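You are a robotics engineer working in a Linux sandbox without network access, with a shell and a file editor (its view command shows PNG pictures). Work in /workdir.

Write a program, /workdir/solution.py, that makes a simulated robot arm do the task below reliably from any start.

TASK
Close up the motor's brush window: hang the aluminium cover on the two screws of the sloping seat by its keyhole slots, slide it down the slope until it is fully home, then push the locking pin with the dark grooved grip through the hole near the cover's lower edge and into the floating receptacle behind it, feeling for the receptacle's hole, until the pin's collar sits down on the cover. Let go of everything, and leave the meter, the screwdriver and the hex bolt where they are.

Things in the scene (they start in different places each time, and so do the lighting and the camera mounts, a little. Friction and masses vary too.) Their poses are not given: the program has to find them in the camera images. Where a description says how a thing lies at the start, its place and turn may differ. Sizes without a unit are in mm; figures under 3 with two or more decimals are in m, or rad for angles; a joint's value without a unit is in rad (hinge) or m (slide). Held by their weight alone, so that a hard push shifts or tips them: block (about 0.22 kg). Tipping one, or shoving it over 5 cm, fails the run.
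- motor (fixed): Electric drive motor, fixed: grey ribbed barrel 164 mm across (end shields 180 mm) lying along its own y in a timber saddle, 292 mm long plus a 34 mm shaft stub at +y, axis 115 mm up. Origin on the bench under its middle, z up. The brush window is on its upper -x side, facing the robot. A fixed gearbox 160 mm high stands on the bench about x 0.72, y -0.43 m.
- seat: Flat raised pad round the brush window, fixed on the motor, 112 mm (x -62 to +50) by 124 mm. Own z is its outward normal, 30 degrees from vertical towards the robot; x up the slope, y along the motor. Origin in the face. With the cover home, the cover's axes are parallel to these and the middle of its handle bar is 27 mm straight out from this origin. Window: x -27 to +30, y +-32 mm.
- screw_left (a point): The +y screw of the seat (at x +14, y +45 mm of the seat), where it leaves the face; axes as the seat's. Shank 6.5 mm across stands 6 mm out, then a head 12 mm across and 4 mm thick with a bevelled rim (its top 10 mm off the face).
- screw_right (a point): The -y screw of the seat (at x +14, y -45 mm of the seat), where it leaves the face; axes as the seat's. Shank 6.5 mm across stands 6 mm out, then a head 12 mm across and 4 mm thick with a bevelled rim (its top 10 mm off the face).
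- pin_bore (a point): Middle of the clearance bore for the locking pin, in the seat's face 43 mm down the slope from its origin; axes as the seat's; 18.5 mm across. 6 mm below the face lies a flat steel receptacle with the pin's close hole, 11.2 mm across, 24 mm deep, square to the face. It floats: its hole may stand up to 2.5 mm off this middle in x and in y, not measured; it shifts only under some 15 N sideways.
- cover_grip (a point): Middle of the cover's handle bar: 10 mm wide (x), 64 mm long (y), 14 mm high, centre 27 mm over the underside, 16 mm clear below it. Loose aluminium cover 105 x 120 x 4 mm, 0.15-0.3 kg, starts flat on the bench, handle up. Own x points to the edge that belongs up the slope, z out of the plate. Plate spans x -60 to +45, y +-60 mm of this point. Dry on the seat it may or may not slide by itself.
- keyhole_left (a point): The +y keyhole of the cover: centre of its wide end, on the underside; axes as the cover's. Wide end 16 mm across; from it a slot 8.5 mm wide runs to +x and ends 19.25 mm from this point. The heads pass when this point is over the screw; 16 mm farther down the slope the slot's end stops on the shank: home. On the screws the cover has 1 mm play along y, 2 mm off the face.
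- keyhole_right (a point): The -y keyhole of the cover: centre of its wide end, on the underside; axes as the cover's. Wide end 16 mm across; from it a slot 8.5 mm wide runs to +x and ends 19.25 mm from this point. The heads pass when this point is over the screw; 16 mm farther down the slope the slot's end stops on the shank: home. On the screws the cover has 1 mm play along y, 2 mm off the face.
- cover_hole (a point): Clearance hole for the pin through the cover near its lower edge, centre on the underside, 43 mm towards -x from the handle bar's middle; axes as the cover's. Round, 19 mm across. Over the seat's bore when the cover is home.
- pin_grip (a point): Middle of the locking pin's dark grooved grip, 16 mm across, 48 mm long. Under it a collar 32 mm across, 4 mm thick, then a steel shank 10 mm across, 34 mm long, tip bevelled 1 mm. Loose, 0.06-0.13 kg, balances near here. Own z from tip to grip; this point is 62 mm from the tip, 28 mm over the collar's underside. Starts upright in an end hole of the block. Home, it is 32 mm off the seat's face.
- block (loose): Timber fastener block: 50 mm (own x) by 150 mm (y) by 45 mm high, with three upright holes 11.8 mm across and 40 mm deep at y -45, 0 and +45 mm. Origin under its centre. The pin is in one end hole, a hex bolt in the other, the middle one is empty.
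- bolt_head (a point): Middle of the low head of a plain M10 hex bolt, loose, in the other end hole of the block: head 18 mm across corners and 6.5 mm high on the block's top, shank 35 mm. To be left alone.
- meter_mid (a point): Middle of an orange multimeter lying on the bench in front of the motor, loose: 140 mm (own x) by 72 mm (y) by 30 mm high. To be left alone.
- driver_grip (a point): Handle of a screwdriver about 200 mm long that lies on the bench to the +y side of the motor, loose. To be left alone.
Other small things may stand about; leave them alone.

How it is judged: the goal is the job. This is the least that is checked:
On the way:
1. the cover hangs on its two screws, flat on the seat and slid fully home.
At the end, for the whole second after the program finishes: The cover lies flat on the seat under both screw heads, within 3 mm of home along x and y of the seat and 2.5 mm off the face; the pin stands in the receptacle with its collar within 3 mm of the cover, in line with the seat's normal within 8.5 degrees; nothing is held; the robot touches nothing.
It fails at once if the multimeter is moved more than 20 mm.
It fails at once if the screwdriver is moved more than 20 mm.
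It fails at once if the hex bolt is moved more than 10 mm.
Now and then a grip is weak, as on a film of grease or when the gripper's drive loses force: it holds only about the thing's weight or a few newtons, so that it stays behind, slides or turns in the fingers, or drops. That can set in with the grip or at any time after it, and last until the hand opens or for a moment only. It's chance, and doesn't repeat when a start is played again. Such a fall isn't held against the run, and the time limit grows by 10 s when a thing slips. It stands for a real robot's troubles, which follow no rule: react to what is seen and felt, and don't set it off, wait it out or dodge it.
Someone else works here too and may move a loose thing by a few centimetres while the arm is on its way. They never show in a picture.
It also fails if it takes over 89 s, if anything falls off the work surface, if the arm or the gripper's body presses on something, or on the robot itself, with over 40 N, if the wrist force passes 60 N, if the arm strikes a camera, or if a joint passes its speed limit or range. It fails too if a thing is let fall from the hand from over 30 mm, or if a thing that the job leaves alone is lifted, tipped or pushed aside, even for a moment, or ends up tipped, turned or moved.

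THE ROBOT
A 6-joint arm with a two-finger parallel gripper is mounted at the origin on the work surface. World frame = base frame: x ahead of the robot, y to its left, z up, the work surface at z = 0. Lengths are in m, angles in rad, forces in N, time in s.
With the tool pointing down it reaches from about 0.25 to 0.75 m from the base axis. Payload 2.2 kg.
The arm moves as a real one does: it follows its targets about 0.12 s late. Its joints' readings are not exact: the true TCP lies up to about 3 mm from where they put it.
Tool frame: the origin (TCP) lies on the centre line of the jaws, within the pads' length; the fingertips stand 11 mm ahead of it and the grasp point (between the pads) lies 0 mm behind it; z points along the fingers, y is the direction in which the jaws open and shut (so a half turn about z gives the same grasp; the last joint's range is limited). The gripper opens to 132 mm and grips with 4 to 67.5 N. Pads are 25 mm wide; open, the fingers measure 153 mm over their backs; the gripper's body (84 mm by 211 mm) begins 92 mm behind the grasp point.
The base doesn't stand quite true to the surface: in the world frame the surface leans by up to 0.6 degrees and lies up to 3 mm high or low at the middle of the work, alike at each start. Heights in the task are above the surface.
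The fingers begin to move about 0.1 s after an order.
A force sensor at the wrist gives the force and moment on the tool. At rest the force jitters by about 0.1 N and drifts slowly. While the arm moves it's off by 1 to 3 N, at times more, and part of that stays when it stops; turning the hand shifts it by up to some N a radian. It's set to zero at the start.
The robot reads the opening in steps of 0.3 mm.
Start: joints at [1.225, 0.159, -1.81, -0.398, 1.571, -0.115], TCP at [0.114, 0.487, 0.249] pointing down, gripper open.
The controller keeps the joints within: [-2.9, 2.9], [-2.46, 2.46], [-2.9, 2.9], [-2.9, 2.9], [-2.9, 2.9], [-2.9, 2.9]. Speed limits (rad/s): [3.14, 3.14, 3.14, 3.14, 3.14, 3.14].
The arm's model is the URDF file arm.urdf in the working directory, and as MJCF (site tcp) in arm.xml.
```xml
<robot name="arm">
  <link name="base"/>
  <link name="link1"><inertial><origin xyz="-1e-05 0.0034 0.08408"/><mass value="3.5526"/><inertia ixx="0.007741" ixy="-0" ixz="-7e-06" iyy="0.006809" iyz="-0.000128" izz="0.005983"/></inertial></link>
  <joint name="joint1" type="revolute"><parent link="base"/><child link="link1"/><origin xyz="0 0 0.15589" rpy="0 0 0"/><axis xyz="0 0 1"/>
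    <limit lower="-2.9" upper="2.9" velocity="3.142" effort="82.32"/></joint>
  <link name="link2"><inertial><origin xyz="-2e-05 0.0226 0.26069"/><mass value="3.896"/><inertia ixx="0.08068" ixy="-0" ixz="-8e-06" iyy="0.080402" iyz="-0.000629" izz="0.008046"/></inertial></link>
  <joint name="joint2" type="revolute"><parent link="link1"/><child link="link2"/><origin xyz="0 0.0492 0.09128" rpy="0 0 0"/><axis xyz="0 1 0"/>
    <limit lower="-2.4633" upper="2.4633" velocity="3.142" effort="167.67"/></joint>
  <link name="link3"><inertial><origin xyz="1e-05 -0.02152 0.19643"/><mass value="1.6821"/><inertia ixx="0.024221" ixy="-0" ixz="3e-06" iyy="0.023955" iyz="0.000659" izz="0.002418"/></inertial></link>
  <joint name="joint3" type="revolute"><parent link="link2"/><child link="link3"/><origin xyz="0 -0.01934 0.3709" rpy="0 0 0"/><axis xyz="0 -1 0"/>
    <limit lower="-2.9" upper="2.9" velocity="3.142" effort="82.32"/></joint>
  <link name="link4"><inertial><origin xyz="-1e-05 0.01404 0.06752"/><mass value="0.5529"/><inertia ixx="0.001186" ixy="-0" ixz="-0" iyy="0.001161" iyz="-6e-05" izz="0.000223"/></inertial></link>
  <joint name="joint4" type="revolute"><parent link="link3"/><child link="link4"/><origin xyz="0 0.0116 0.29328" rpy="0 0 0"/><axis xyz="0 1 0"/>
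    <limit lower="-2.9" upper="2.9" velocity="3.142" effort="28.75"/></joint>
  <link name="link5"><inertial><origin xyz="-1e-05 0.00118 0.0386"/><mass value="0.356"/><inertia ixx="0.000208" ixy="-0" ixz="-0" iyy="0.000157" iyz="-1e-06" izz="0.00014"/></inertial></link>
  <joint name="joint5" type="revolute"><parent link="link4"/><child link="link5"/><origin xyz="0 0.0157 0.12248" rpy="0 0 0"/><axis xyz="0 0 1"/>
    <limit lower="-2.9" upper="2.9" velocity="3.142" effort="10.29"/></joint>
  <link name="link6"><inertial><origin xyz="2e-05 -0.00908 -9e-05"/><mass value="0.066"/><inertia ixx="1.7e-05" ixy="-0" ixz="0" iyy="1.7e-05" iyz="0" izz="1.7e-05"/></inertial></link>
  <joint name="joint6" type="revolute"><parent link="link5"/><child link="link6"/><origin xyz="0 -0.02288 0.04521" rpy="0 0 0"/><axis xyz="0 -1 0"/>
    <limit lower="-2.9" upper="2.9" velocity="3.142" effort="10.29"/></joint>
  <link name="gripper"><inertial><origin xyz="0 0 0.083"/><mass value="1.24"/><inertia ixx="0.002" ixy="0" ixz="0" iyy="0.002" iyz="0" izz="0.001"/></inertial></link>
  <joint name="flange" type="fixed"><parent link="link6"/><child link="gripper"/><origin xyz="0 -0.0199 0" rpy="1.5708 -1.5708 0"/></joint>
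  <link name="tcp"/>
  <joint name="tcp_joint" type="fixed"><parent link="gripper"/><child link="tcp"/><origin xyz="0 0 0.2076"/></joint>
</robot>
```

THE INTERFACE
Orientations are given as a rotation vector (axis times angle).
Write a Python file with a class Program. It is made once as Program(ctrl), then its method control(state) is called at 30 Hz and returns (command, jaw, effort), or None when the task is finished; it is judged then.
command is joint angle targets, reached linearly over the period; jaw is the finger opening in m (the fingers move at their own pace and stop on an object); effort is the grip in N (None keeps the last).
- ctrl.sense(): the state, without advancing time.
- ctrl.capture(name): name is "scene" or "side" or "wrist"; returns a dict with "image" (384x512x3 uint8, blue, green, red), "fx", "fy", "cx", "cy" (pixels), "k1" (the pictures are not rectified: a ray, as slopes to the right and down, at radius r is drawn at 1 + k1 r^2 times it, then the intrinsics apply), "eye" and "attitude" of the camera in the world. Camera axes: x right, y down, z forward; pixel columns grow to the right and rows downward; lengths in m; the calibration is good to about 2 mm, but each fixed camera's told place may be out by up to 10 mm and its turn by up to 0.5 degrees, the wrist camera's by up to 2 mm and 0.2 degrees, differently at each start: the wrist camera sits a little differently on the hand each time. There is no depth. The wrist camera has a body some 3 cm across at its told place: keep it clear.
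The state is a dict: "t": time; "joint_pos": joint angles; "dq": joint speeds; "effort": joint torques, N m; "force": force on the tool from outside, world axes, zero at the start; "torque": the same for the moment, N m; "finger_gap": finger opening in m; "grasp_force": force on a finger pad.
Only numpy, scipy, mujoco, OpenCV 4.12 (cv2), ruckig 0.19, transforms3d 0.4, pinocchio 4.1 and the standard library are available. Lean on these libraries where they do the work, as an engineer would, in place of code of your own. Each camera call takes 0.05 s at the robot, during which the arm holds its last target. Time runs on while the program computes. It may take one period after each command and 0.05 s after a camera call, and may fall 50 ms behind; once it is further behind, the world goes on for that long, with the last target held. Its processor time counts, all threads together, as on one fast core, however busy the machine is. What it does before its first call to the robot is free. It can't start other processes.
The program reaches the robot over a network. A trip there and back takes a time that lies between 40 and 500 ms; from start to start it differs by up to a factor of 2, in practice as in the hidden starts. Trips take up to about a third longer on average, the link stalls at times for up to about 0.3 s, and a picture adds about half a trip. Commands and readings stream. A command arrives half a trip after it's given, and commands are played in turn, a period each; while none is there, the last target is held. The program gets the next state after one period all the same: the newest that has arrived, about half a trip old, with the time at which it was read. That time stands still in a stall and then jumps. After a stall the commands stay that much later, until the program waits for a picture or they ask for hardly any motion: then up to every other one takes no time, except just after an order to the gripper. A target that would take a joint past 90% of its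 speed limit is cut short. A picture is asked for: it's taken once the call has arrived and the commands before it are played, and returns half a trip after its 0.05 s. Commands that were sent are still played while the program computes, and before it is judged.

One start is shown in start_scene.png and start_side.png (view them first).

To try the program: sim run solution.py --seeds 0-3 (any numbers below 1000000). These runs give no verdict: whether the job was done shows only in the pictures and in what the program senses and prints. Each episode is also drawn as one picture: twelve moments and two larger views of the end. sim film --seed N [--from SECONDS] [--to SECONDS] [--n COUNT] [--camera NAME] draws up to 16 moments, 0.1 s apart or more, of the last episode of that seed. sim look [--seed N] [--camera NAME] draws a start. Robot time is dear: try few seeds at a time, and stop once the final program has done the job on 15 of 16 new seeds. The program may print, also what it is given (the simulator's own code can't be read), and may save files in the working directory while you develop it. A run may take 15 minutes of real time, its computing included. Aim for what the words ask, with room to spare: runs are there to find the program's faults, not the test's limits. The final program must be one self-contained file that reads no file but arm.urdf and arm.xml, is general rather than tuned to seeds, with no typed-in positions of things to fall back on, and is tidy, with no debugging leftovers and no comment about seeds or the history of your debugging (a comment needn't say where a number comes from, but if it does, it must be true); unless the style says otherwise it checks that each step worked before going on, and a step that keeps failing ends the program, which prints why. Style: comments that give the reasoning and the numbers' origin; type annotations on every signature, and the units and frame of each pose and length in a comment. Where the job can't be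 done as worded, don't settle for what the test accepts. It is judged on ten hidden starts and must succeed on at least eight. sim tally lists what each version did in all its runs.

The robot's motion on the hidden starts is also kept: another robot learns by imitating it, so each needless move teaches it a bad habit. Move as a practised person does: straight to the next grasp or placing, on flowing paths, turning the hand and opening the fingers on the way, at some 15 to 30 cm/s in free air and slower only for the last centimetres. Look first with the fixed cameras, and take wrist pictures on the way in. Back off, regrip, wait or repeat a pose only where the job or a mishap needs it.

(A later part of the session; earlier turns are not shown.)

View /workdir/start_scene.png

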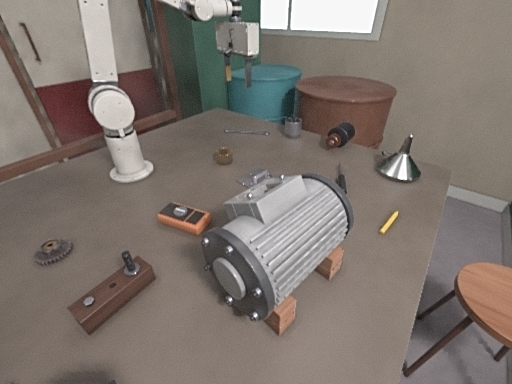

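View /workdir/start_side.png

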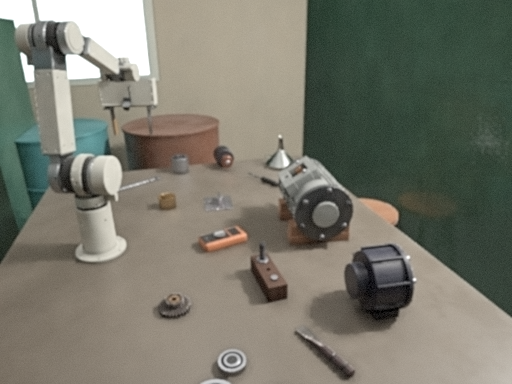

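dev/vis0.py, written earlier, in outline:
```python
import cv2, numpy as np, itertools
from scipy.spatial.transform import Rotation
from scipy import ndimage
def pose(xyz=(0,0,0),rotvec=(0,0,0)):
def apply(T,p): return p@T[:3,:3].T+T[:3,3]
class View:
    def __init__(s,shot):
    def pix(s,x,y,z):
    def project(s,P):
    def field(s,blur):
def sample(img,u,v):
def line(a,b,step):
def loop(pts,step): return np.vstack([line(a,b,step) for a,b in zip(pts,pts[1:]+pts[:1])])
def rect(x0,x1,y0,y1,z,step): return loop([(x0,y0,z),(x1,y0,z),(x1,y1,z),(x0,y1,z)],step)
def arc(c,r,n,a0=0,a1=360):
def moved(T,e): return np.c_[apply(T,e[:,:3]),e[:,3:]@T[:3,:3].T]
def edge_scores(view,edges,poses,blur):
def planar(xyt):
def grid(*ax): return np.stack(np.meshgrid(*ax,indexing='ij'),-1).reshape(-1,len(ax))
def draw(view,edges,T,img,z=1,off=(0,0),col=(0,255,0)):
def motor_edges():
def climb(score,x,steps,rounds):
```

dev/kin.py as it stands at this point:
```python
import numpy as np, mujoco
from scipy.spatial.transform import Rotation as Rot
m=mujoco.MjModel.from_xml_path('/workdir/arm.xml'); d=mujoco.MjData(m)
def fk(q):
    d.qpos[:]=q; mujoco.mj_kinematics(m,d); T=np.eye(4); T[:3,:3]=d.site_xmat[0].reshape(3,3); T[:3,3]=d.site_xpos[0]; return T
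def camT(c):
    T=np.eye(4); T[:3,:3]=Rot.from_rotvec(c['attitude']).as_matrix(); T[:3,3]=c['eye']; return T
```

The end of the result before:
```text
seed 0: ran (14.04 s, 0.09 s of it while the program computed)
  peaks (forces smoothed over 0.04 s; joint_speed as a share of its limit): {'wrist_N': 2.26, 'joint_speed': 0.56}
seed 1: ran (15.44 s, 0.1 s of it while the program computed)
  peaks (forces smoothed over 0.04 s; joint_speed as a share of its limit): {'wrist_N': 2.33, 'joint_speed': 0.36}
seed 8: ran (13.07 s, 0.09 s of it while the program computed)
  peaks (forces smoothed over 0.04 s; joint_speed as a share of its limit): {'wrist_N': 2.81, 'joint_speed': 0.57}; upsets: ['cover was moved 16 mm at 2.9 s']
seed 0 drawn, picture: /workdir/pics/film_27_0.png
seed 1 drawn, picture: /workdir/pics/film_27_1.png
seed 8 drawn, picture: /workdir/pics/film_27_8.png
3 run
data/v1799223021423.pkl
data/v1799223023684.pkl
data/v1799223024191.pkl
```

```bash
cd /workdir; python3 -c "
import pickle,glob,cv2,numpy as np
R=[]
for f in sorted(glob.glob('data/v*.pkl')):
    D=pickle.load(open(f,'rb'));P={n:s['image'] for n,s,_ in D['pics']}
    R.append(np.vstack([P[n] for n in ('cover_hi','cover_lo','seat_far','seat_near')]+[]))
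    R.append(np.vstack([P[n] for n in ('seat_up','pin_hi','pin_lo','cover_hi2')]+[]))
cv2.imwrite('pics/a.png',np.hstack(R[0::2]));cv2.imwrite('pics/b.png',np.hstack(R[1::2])[:1152])"
```

View /workdir/pics/a.png

View /workdir/pics/b.png

View /workdir/pics/film_27_8.png

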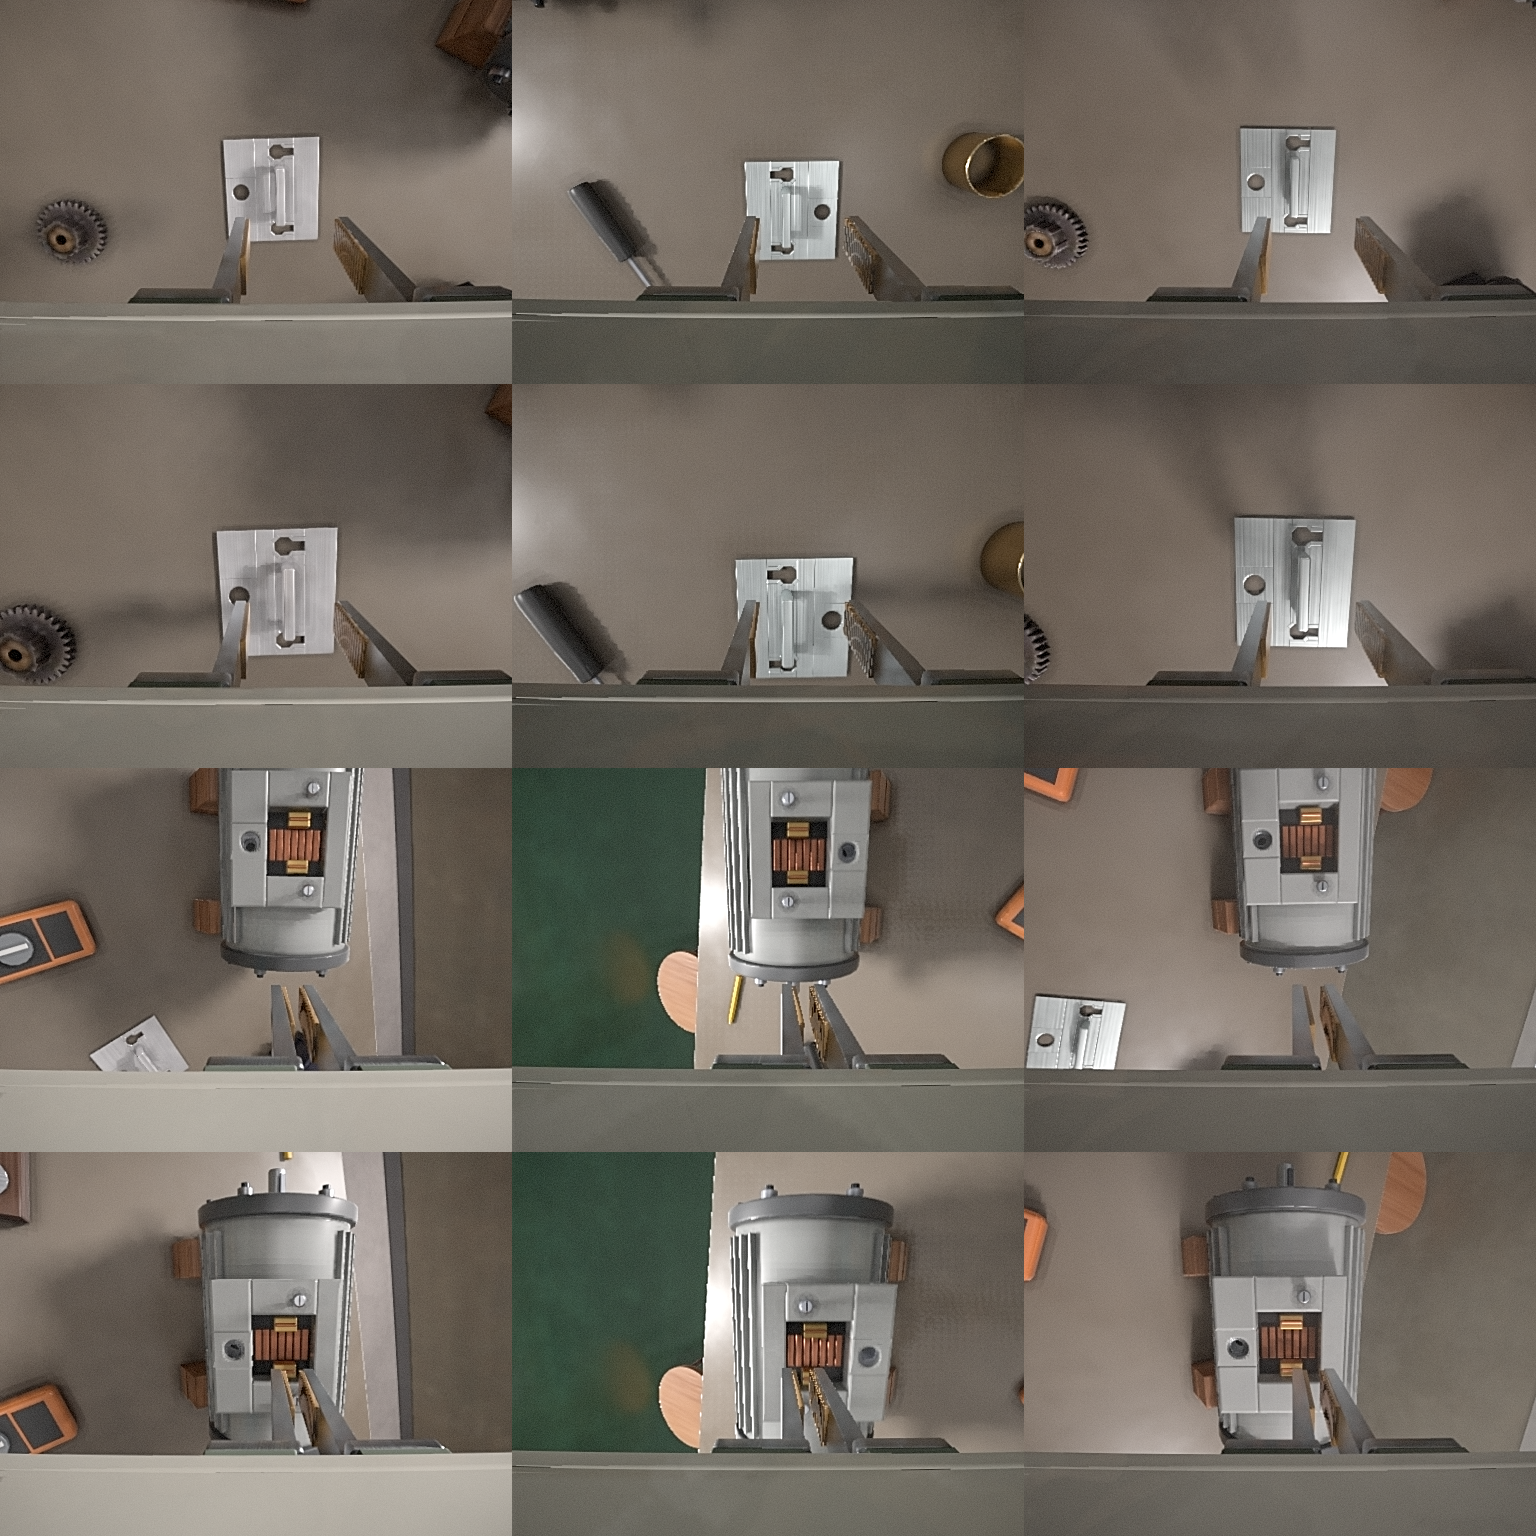

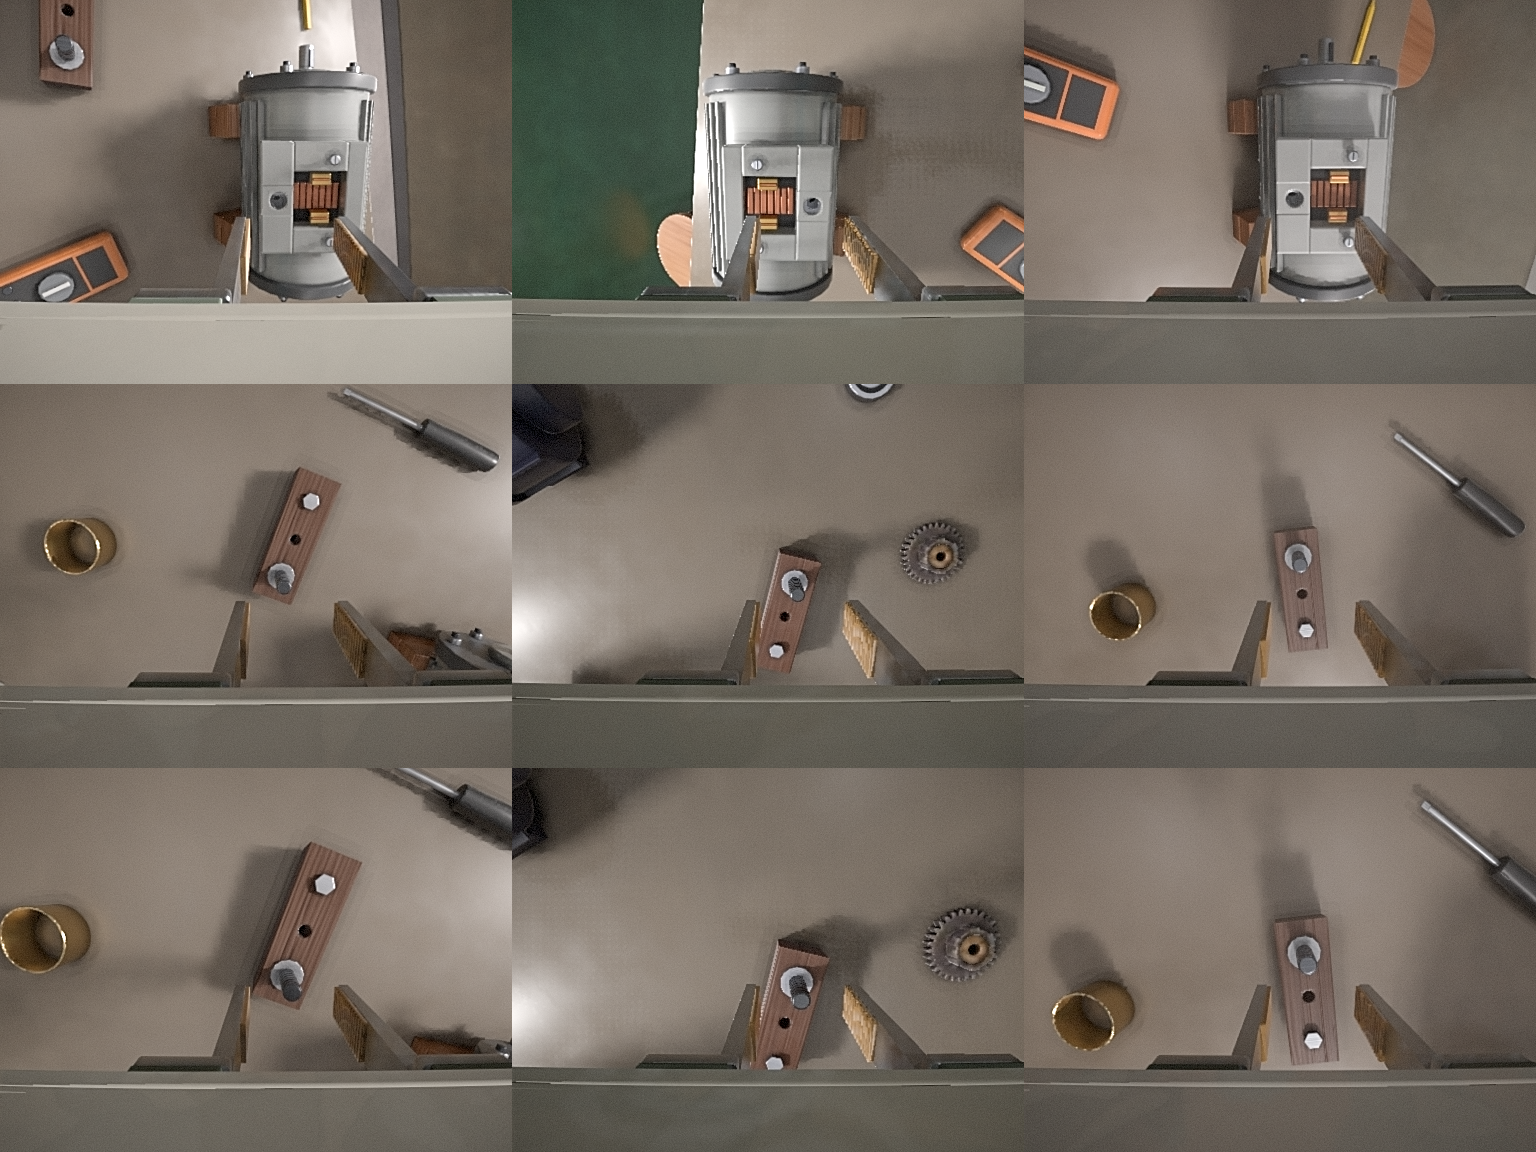

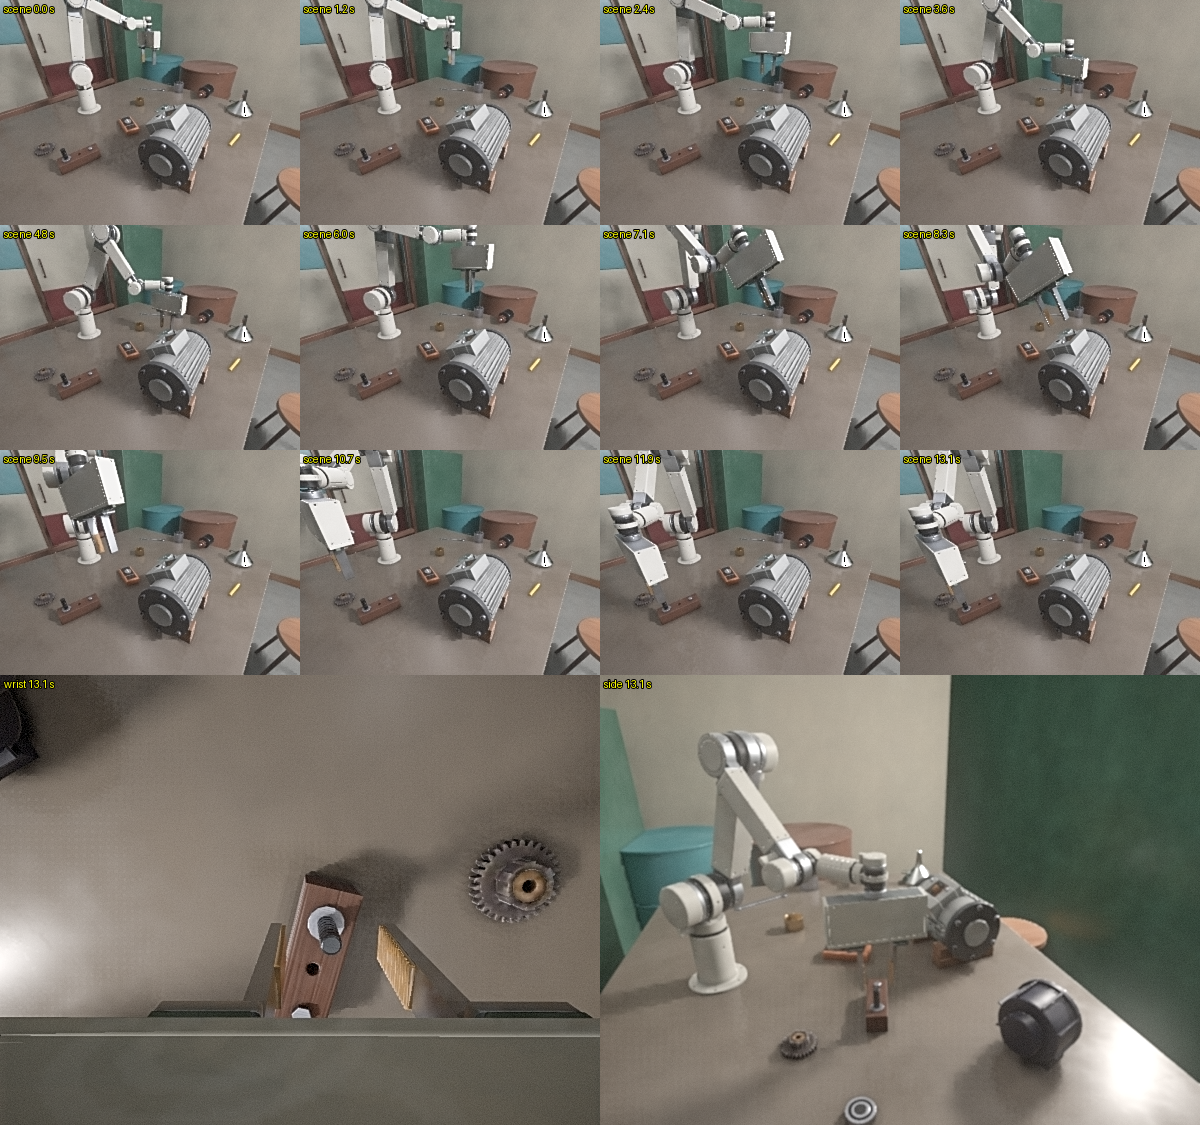

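```bash
cd /workdir/dev; python3 -c "
from vis0 import *
import pickle,glob
from kin import fk,camT
np.set_printoptions(precision=2,suppress=True,linewidth=150)
R=[]
for f in sorted(glob.glob('../data/v*.pkl')):
    D=pickle.load(open(f,'rb'));P={n:s for n,s,_ in D['pics']};r=[]
    for n,T,p in (('seat_far','S',(0,0,0)),('seat_near','S',(0,0,0)),('cover_lo','C',(0,0,0))):
        v=View(P[n]);c=v.project(apply(D['info'][T],np.array(p,float)))
        r.append(cv2.resize(cv2.getRectSubPix(v.image,(150,150),tuple(np.round(c).tolist())),None,fx=4,fy=4,interpolation=cv2.INTER_CUBIC))
    R.append(np.hstack(r))
    L=D['log'];mount=np.linalg.inv(fk(L[0][0]['joint_pos']))@camT(P['start'])
    for n,s,i in D['pics'][3:]:
        T=camT(s)@np.linalg.inv(mount);print(n,(T[:3,3]-fk(L[i-1][1][0])[:3,3])*1e3,L[i][0]['t'],L[i+1][0]['t'],L[i+1][0]['force'])
cv2.imwrite('../pics/a.png',np.vstack(R))
i=D['pics'][3][2]
for k in range(i-12,i+14): print(round(L[k][0]['t'],3),fk(L[k][1][0])[:3,3]*1e3,fk(L[k][0]['joint_pos'])[:3,3]*1e3,L[k][0]['force'],L[k][0]['torque'])
print([round(l[0]['finger_gap'],4) for l in L[:40]])
"
```

View /workdir/pics/a.png

```text
cover_hi [ 2.22 -1.58 14.49] 5.075 5.275 [-1.2  -0.26 -1.37]
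cover_hi2 [ 0.24 -0.14  0.47] 5.6417 5.8417 [-0.76 -0.01 -0.21]
cover_lo [-0.08  0.1   5.77] 6.4083 6.6083 [-1.23  0.2  -0.77]
seat_far [ -1.75 -14.7    0.65] 8.575 8.775 [ 1.    0.48 -0.14]
seat_near [ -7.99 -13.18   1.21] 9.3417 9.5417 [ 0.61  0.81 -1.35]
seat_up [11.82 -1.97  0.38] 10.1083 10.3083 [-0.55 -0.27  0.14]
pin_hi [ 1.72  0.02 14.44] 11.775 11.975 [-0.66 -0.72 -1.6 ]
Traceback (most recent call last):
  File "<string>", line 15, in <module>
    T=camT(s)@np.linalg.inv(mount);print(n,(T[:3,3]-fk(L[i-1][1][0])[:3,3])*1e3,L[i][0]['t'],L[i+1][0]['t'],L[i+1][0]['force'])
                                                                                             ~^^^^^
IndexError: list index out of range
```

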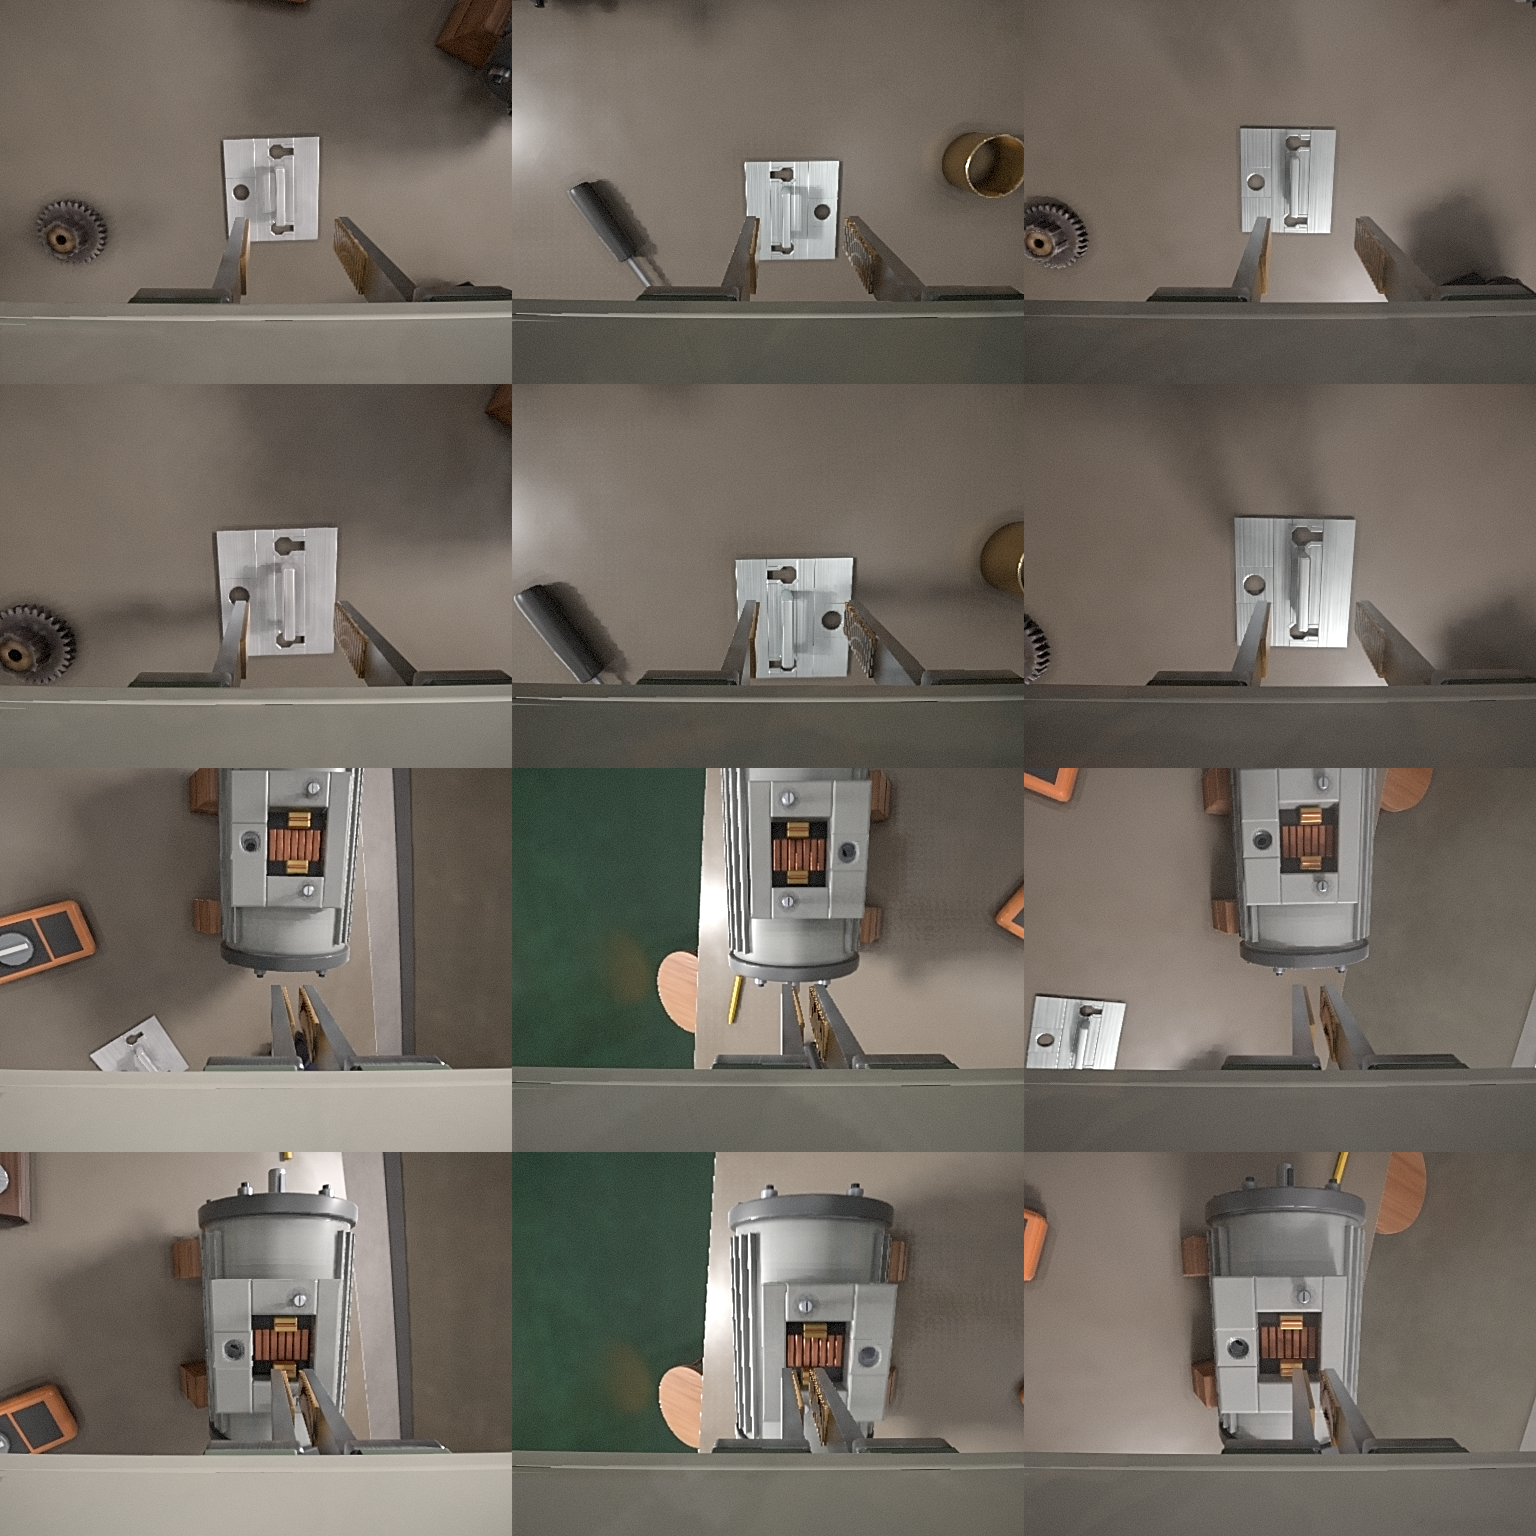

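```bash
cd /workdir/dev; python3 -c "
from vis0 import *
import pickle,glob
from kin import fk,camT
np.set_printoptions(precision=2,suppress=True,linewidth=150)
R=[]
for f in sorted(glob.glob('../data/v*.pkl')):
    D=pickle.load(open(f,'rb'));P={n:s for n,s,_ in D['pics']};r=[]
    for n,T,p in (('seat_far','S',(0,0,0)),('seat_near','S',(0,0,0)),('cover_lo','C',(0,0,0))):
        v=View(P[n]);c=v.project(apply(D['info'][T],np.array(p,float)))
        r.append(cv2.resize(cv2.getRectSubPix(v.image,(150,150),tuple(np.round(c).tolist())),None,fx=4,fy=4,interpolation=cv2.INTER_CUBIC))
    R.append(np.hstack(r))
    L=D['log']
cv2.imwrite('../pics/a.png',np.vstack(R))
i=D['pics'][3][2]
for k in range(i-12,i+14): print(round(L[k][0]['t'],3),fk(L[k][1][0])[:3,3]*1e3,fk(L[k][0]['joint_pos'])[:3,3]*1e3,L[k][0]['force'],L[k][0]['torque'])
print([round(l[0]['finger_gap'],4) for l in L[:40]])
"
```

View /workdir/pics/a.png

```text
5.0 [ 501.59 -296.63  208.47] [ 497.88 -293.68  250.06] [-0.88 -0.38  0.1 ] [-0.01  0.08 -0.  ]
5.033 [ 501.9  -296.86  198.61] [ 499.02 -294.93  249.7 ] [-0.68  0.1   0.91] [ 0.02  0.06 -0.02]
5.067 [ 501.99 -296.92  188.56] [ 500.78 -296.28  248.77] [-0.37 -0.05  2.51] [-0.02  0.    0.  ]
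5.1 [ 501.86 -296.83  178.59] [ 502.34 -297.42  245.94] [0.64 0.82 2.69] [-0.   -0.01 -0.  ]
5.133 [ 501.53 -296.59  168.96] [ 503.46 -298.23  240.94] [1.17 0.28 2.73] [-0. -0. -0.]
5.167 [ 501.03 -296.22  159.9 ] [ 504.18 -298.77  234.01] [ 0.12 -0.39  2.4 ] [0.   0.01 0.  ]
5.2 [ 500.4  -295.76  151.64] [ 504.67 -299.12  225.64] [-0.07  0.47  1.59] [ 0.01 -0.    0.01]
5.233 [ 499.72 -295.26  144.41] [ 504.97 -299.35  216.31] [ 1.05  1.99 -0.1 ] [0. 0. 0.]
5.267 [ 499.07 -294.78  138.43] [ 505.11 -299.45  206.41] [ 1.14  0.3  -1.14] [ 0. -0.  0.]
5.3 [ 498.51 -294.38  133.89] [ 505.07 -299.43  196.27] [-0.14 -0.75  0.74] [ 0.01 -0.    0.  ]
5.333 [ 498.14 -294.1   131.01] [ 504.85 -299.26  186.16] [-0.57 -0.72 -0.19] [ 0. -0.  0.]
5.367 [ 498. -294.  130.] [ 504.42 -298.95  176.31] [-0.02 -0.39 -0.9 ] [ 0. -0.  0.]
5.4 [ 498. -294.  130.] [ 503.81 -298.5   166.97] [-0.2  -0.68 -1.79] [ 0.01  0.   -0.01]
5.625 [ 498. -294.  130.] [ 499.63 -295.44  132.77] [-0.43  0.7  -0.9 ] [0.02 0.03 0.01]
5.658 [ 498. -294.  130.] [ 499.68 -295.47  132.43] [ 0.02  0.34 -0.45] [0.   0.01 0.01]
5.692 [ 498. -294.  130.] [ 499.78 -295.54  132.45] [-0.04  0.26  0.13] [ 0.01  0.   -0.  ]
5.725 [ 498. -294.  130.] [ 499.8  -295.56  132.4 ] [0.03 0.3  0.1 ] [-0.    0.01  0.  ]
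5.758 [ 498. -294.  130.] [ 499.7  -295.48  132.26] [0.04 0.4  0.22] [ 0.01 -0.   -0.  ]
5.792 [ 498. -294.  130.] [ 499.5  -295.34  132.03] [ 0.09  0.25 -0.02] [0.   0.01 0.  ]
5.825 [ 498. -294.  130.] [ 499.28 -295.18  131.77] [0.04 0.22 0.04] [0.01 0.02 0.  ]
5.858 [ 498. -294.  130.] [ 499.06 -295.02  131.52] [0.17 0.08 0.05] [0.01 0.02 0.  ]
5.892 [ 498. -294.  130.] [ 498.87 -294.87  131.3 ] [-0.06  0.39 -0.24] [ 0.01  0.   -0.01]
5.925 [ 498. -294.  130.] [ 498.71 -294.76  131.13] [-0.19  0.62 -0.24] [0.02 0.01 0.  ]
5.958 [ 498. -294.  130.] [ 498.58 -294.67  130.99] [-0.19  0.42 -0.11] [0.01 0.01 0.  ]
5.992 [ 498.03 -294.02  129.46] [ 498.48 -294.59  130.87] [-0.48  0.23  0.07] [0.01 0.01 0.  ]
6.225 [ 498.12 -294.09  127.91] [ 498.11 -294.32  130.46] [-0.02  0.57  0.1 ] [0.01 0.01 0.01]
[0.1324, 0.1324, 0.1324, 0.1324, 0.1324, 0.1324, 0.1321, 0.1277, 0.121, 0.1127, 0.104, 0.0949, 0.0857, 0.0761, 0.0681, 0.064, 0.0619, 0.0609, 0.0604, 0.0604, 0.0601, 0.0601, 0.0601, 0.0601, 0.0601, 0.0601, 0.0601, 0.0601, 0.0601, 0.0601, 0.0601, 0.0601, 0.0601, 0.0601, 0.0601, 0.0601, 0.0601, 0.0601, 0.0601, 0.0601]
```

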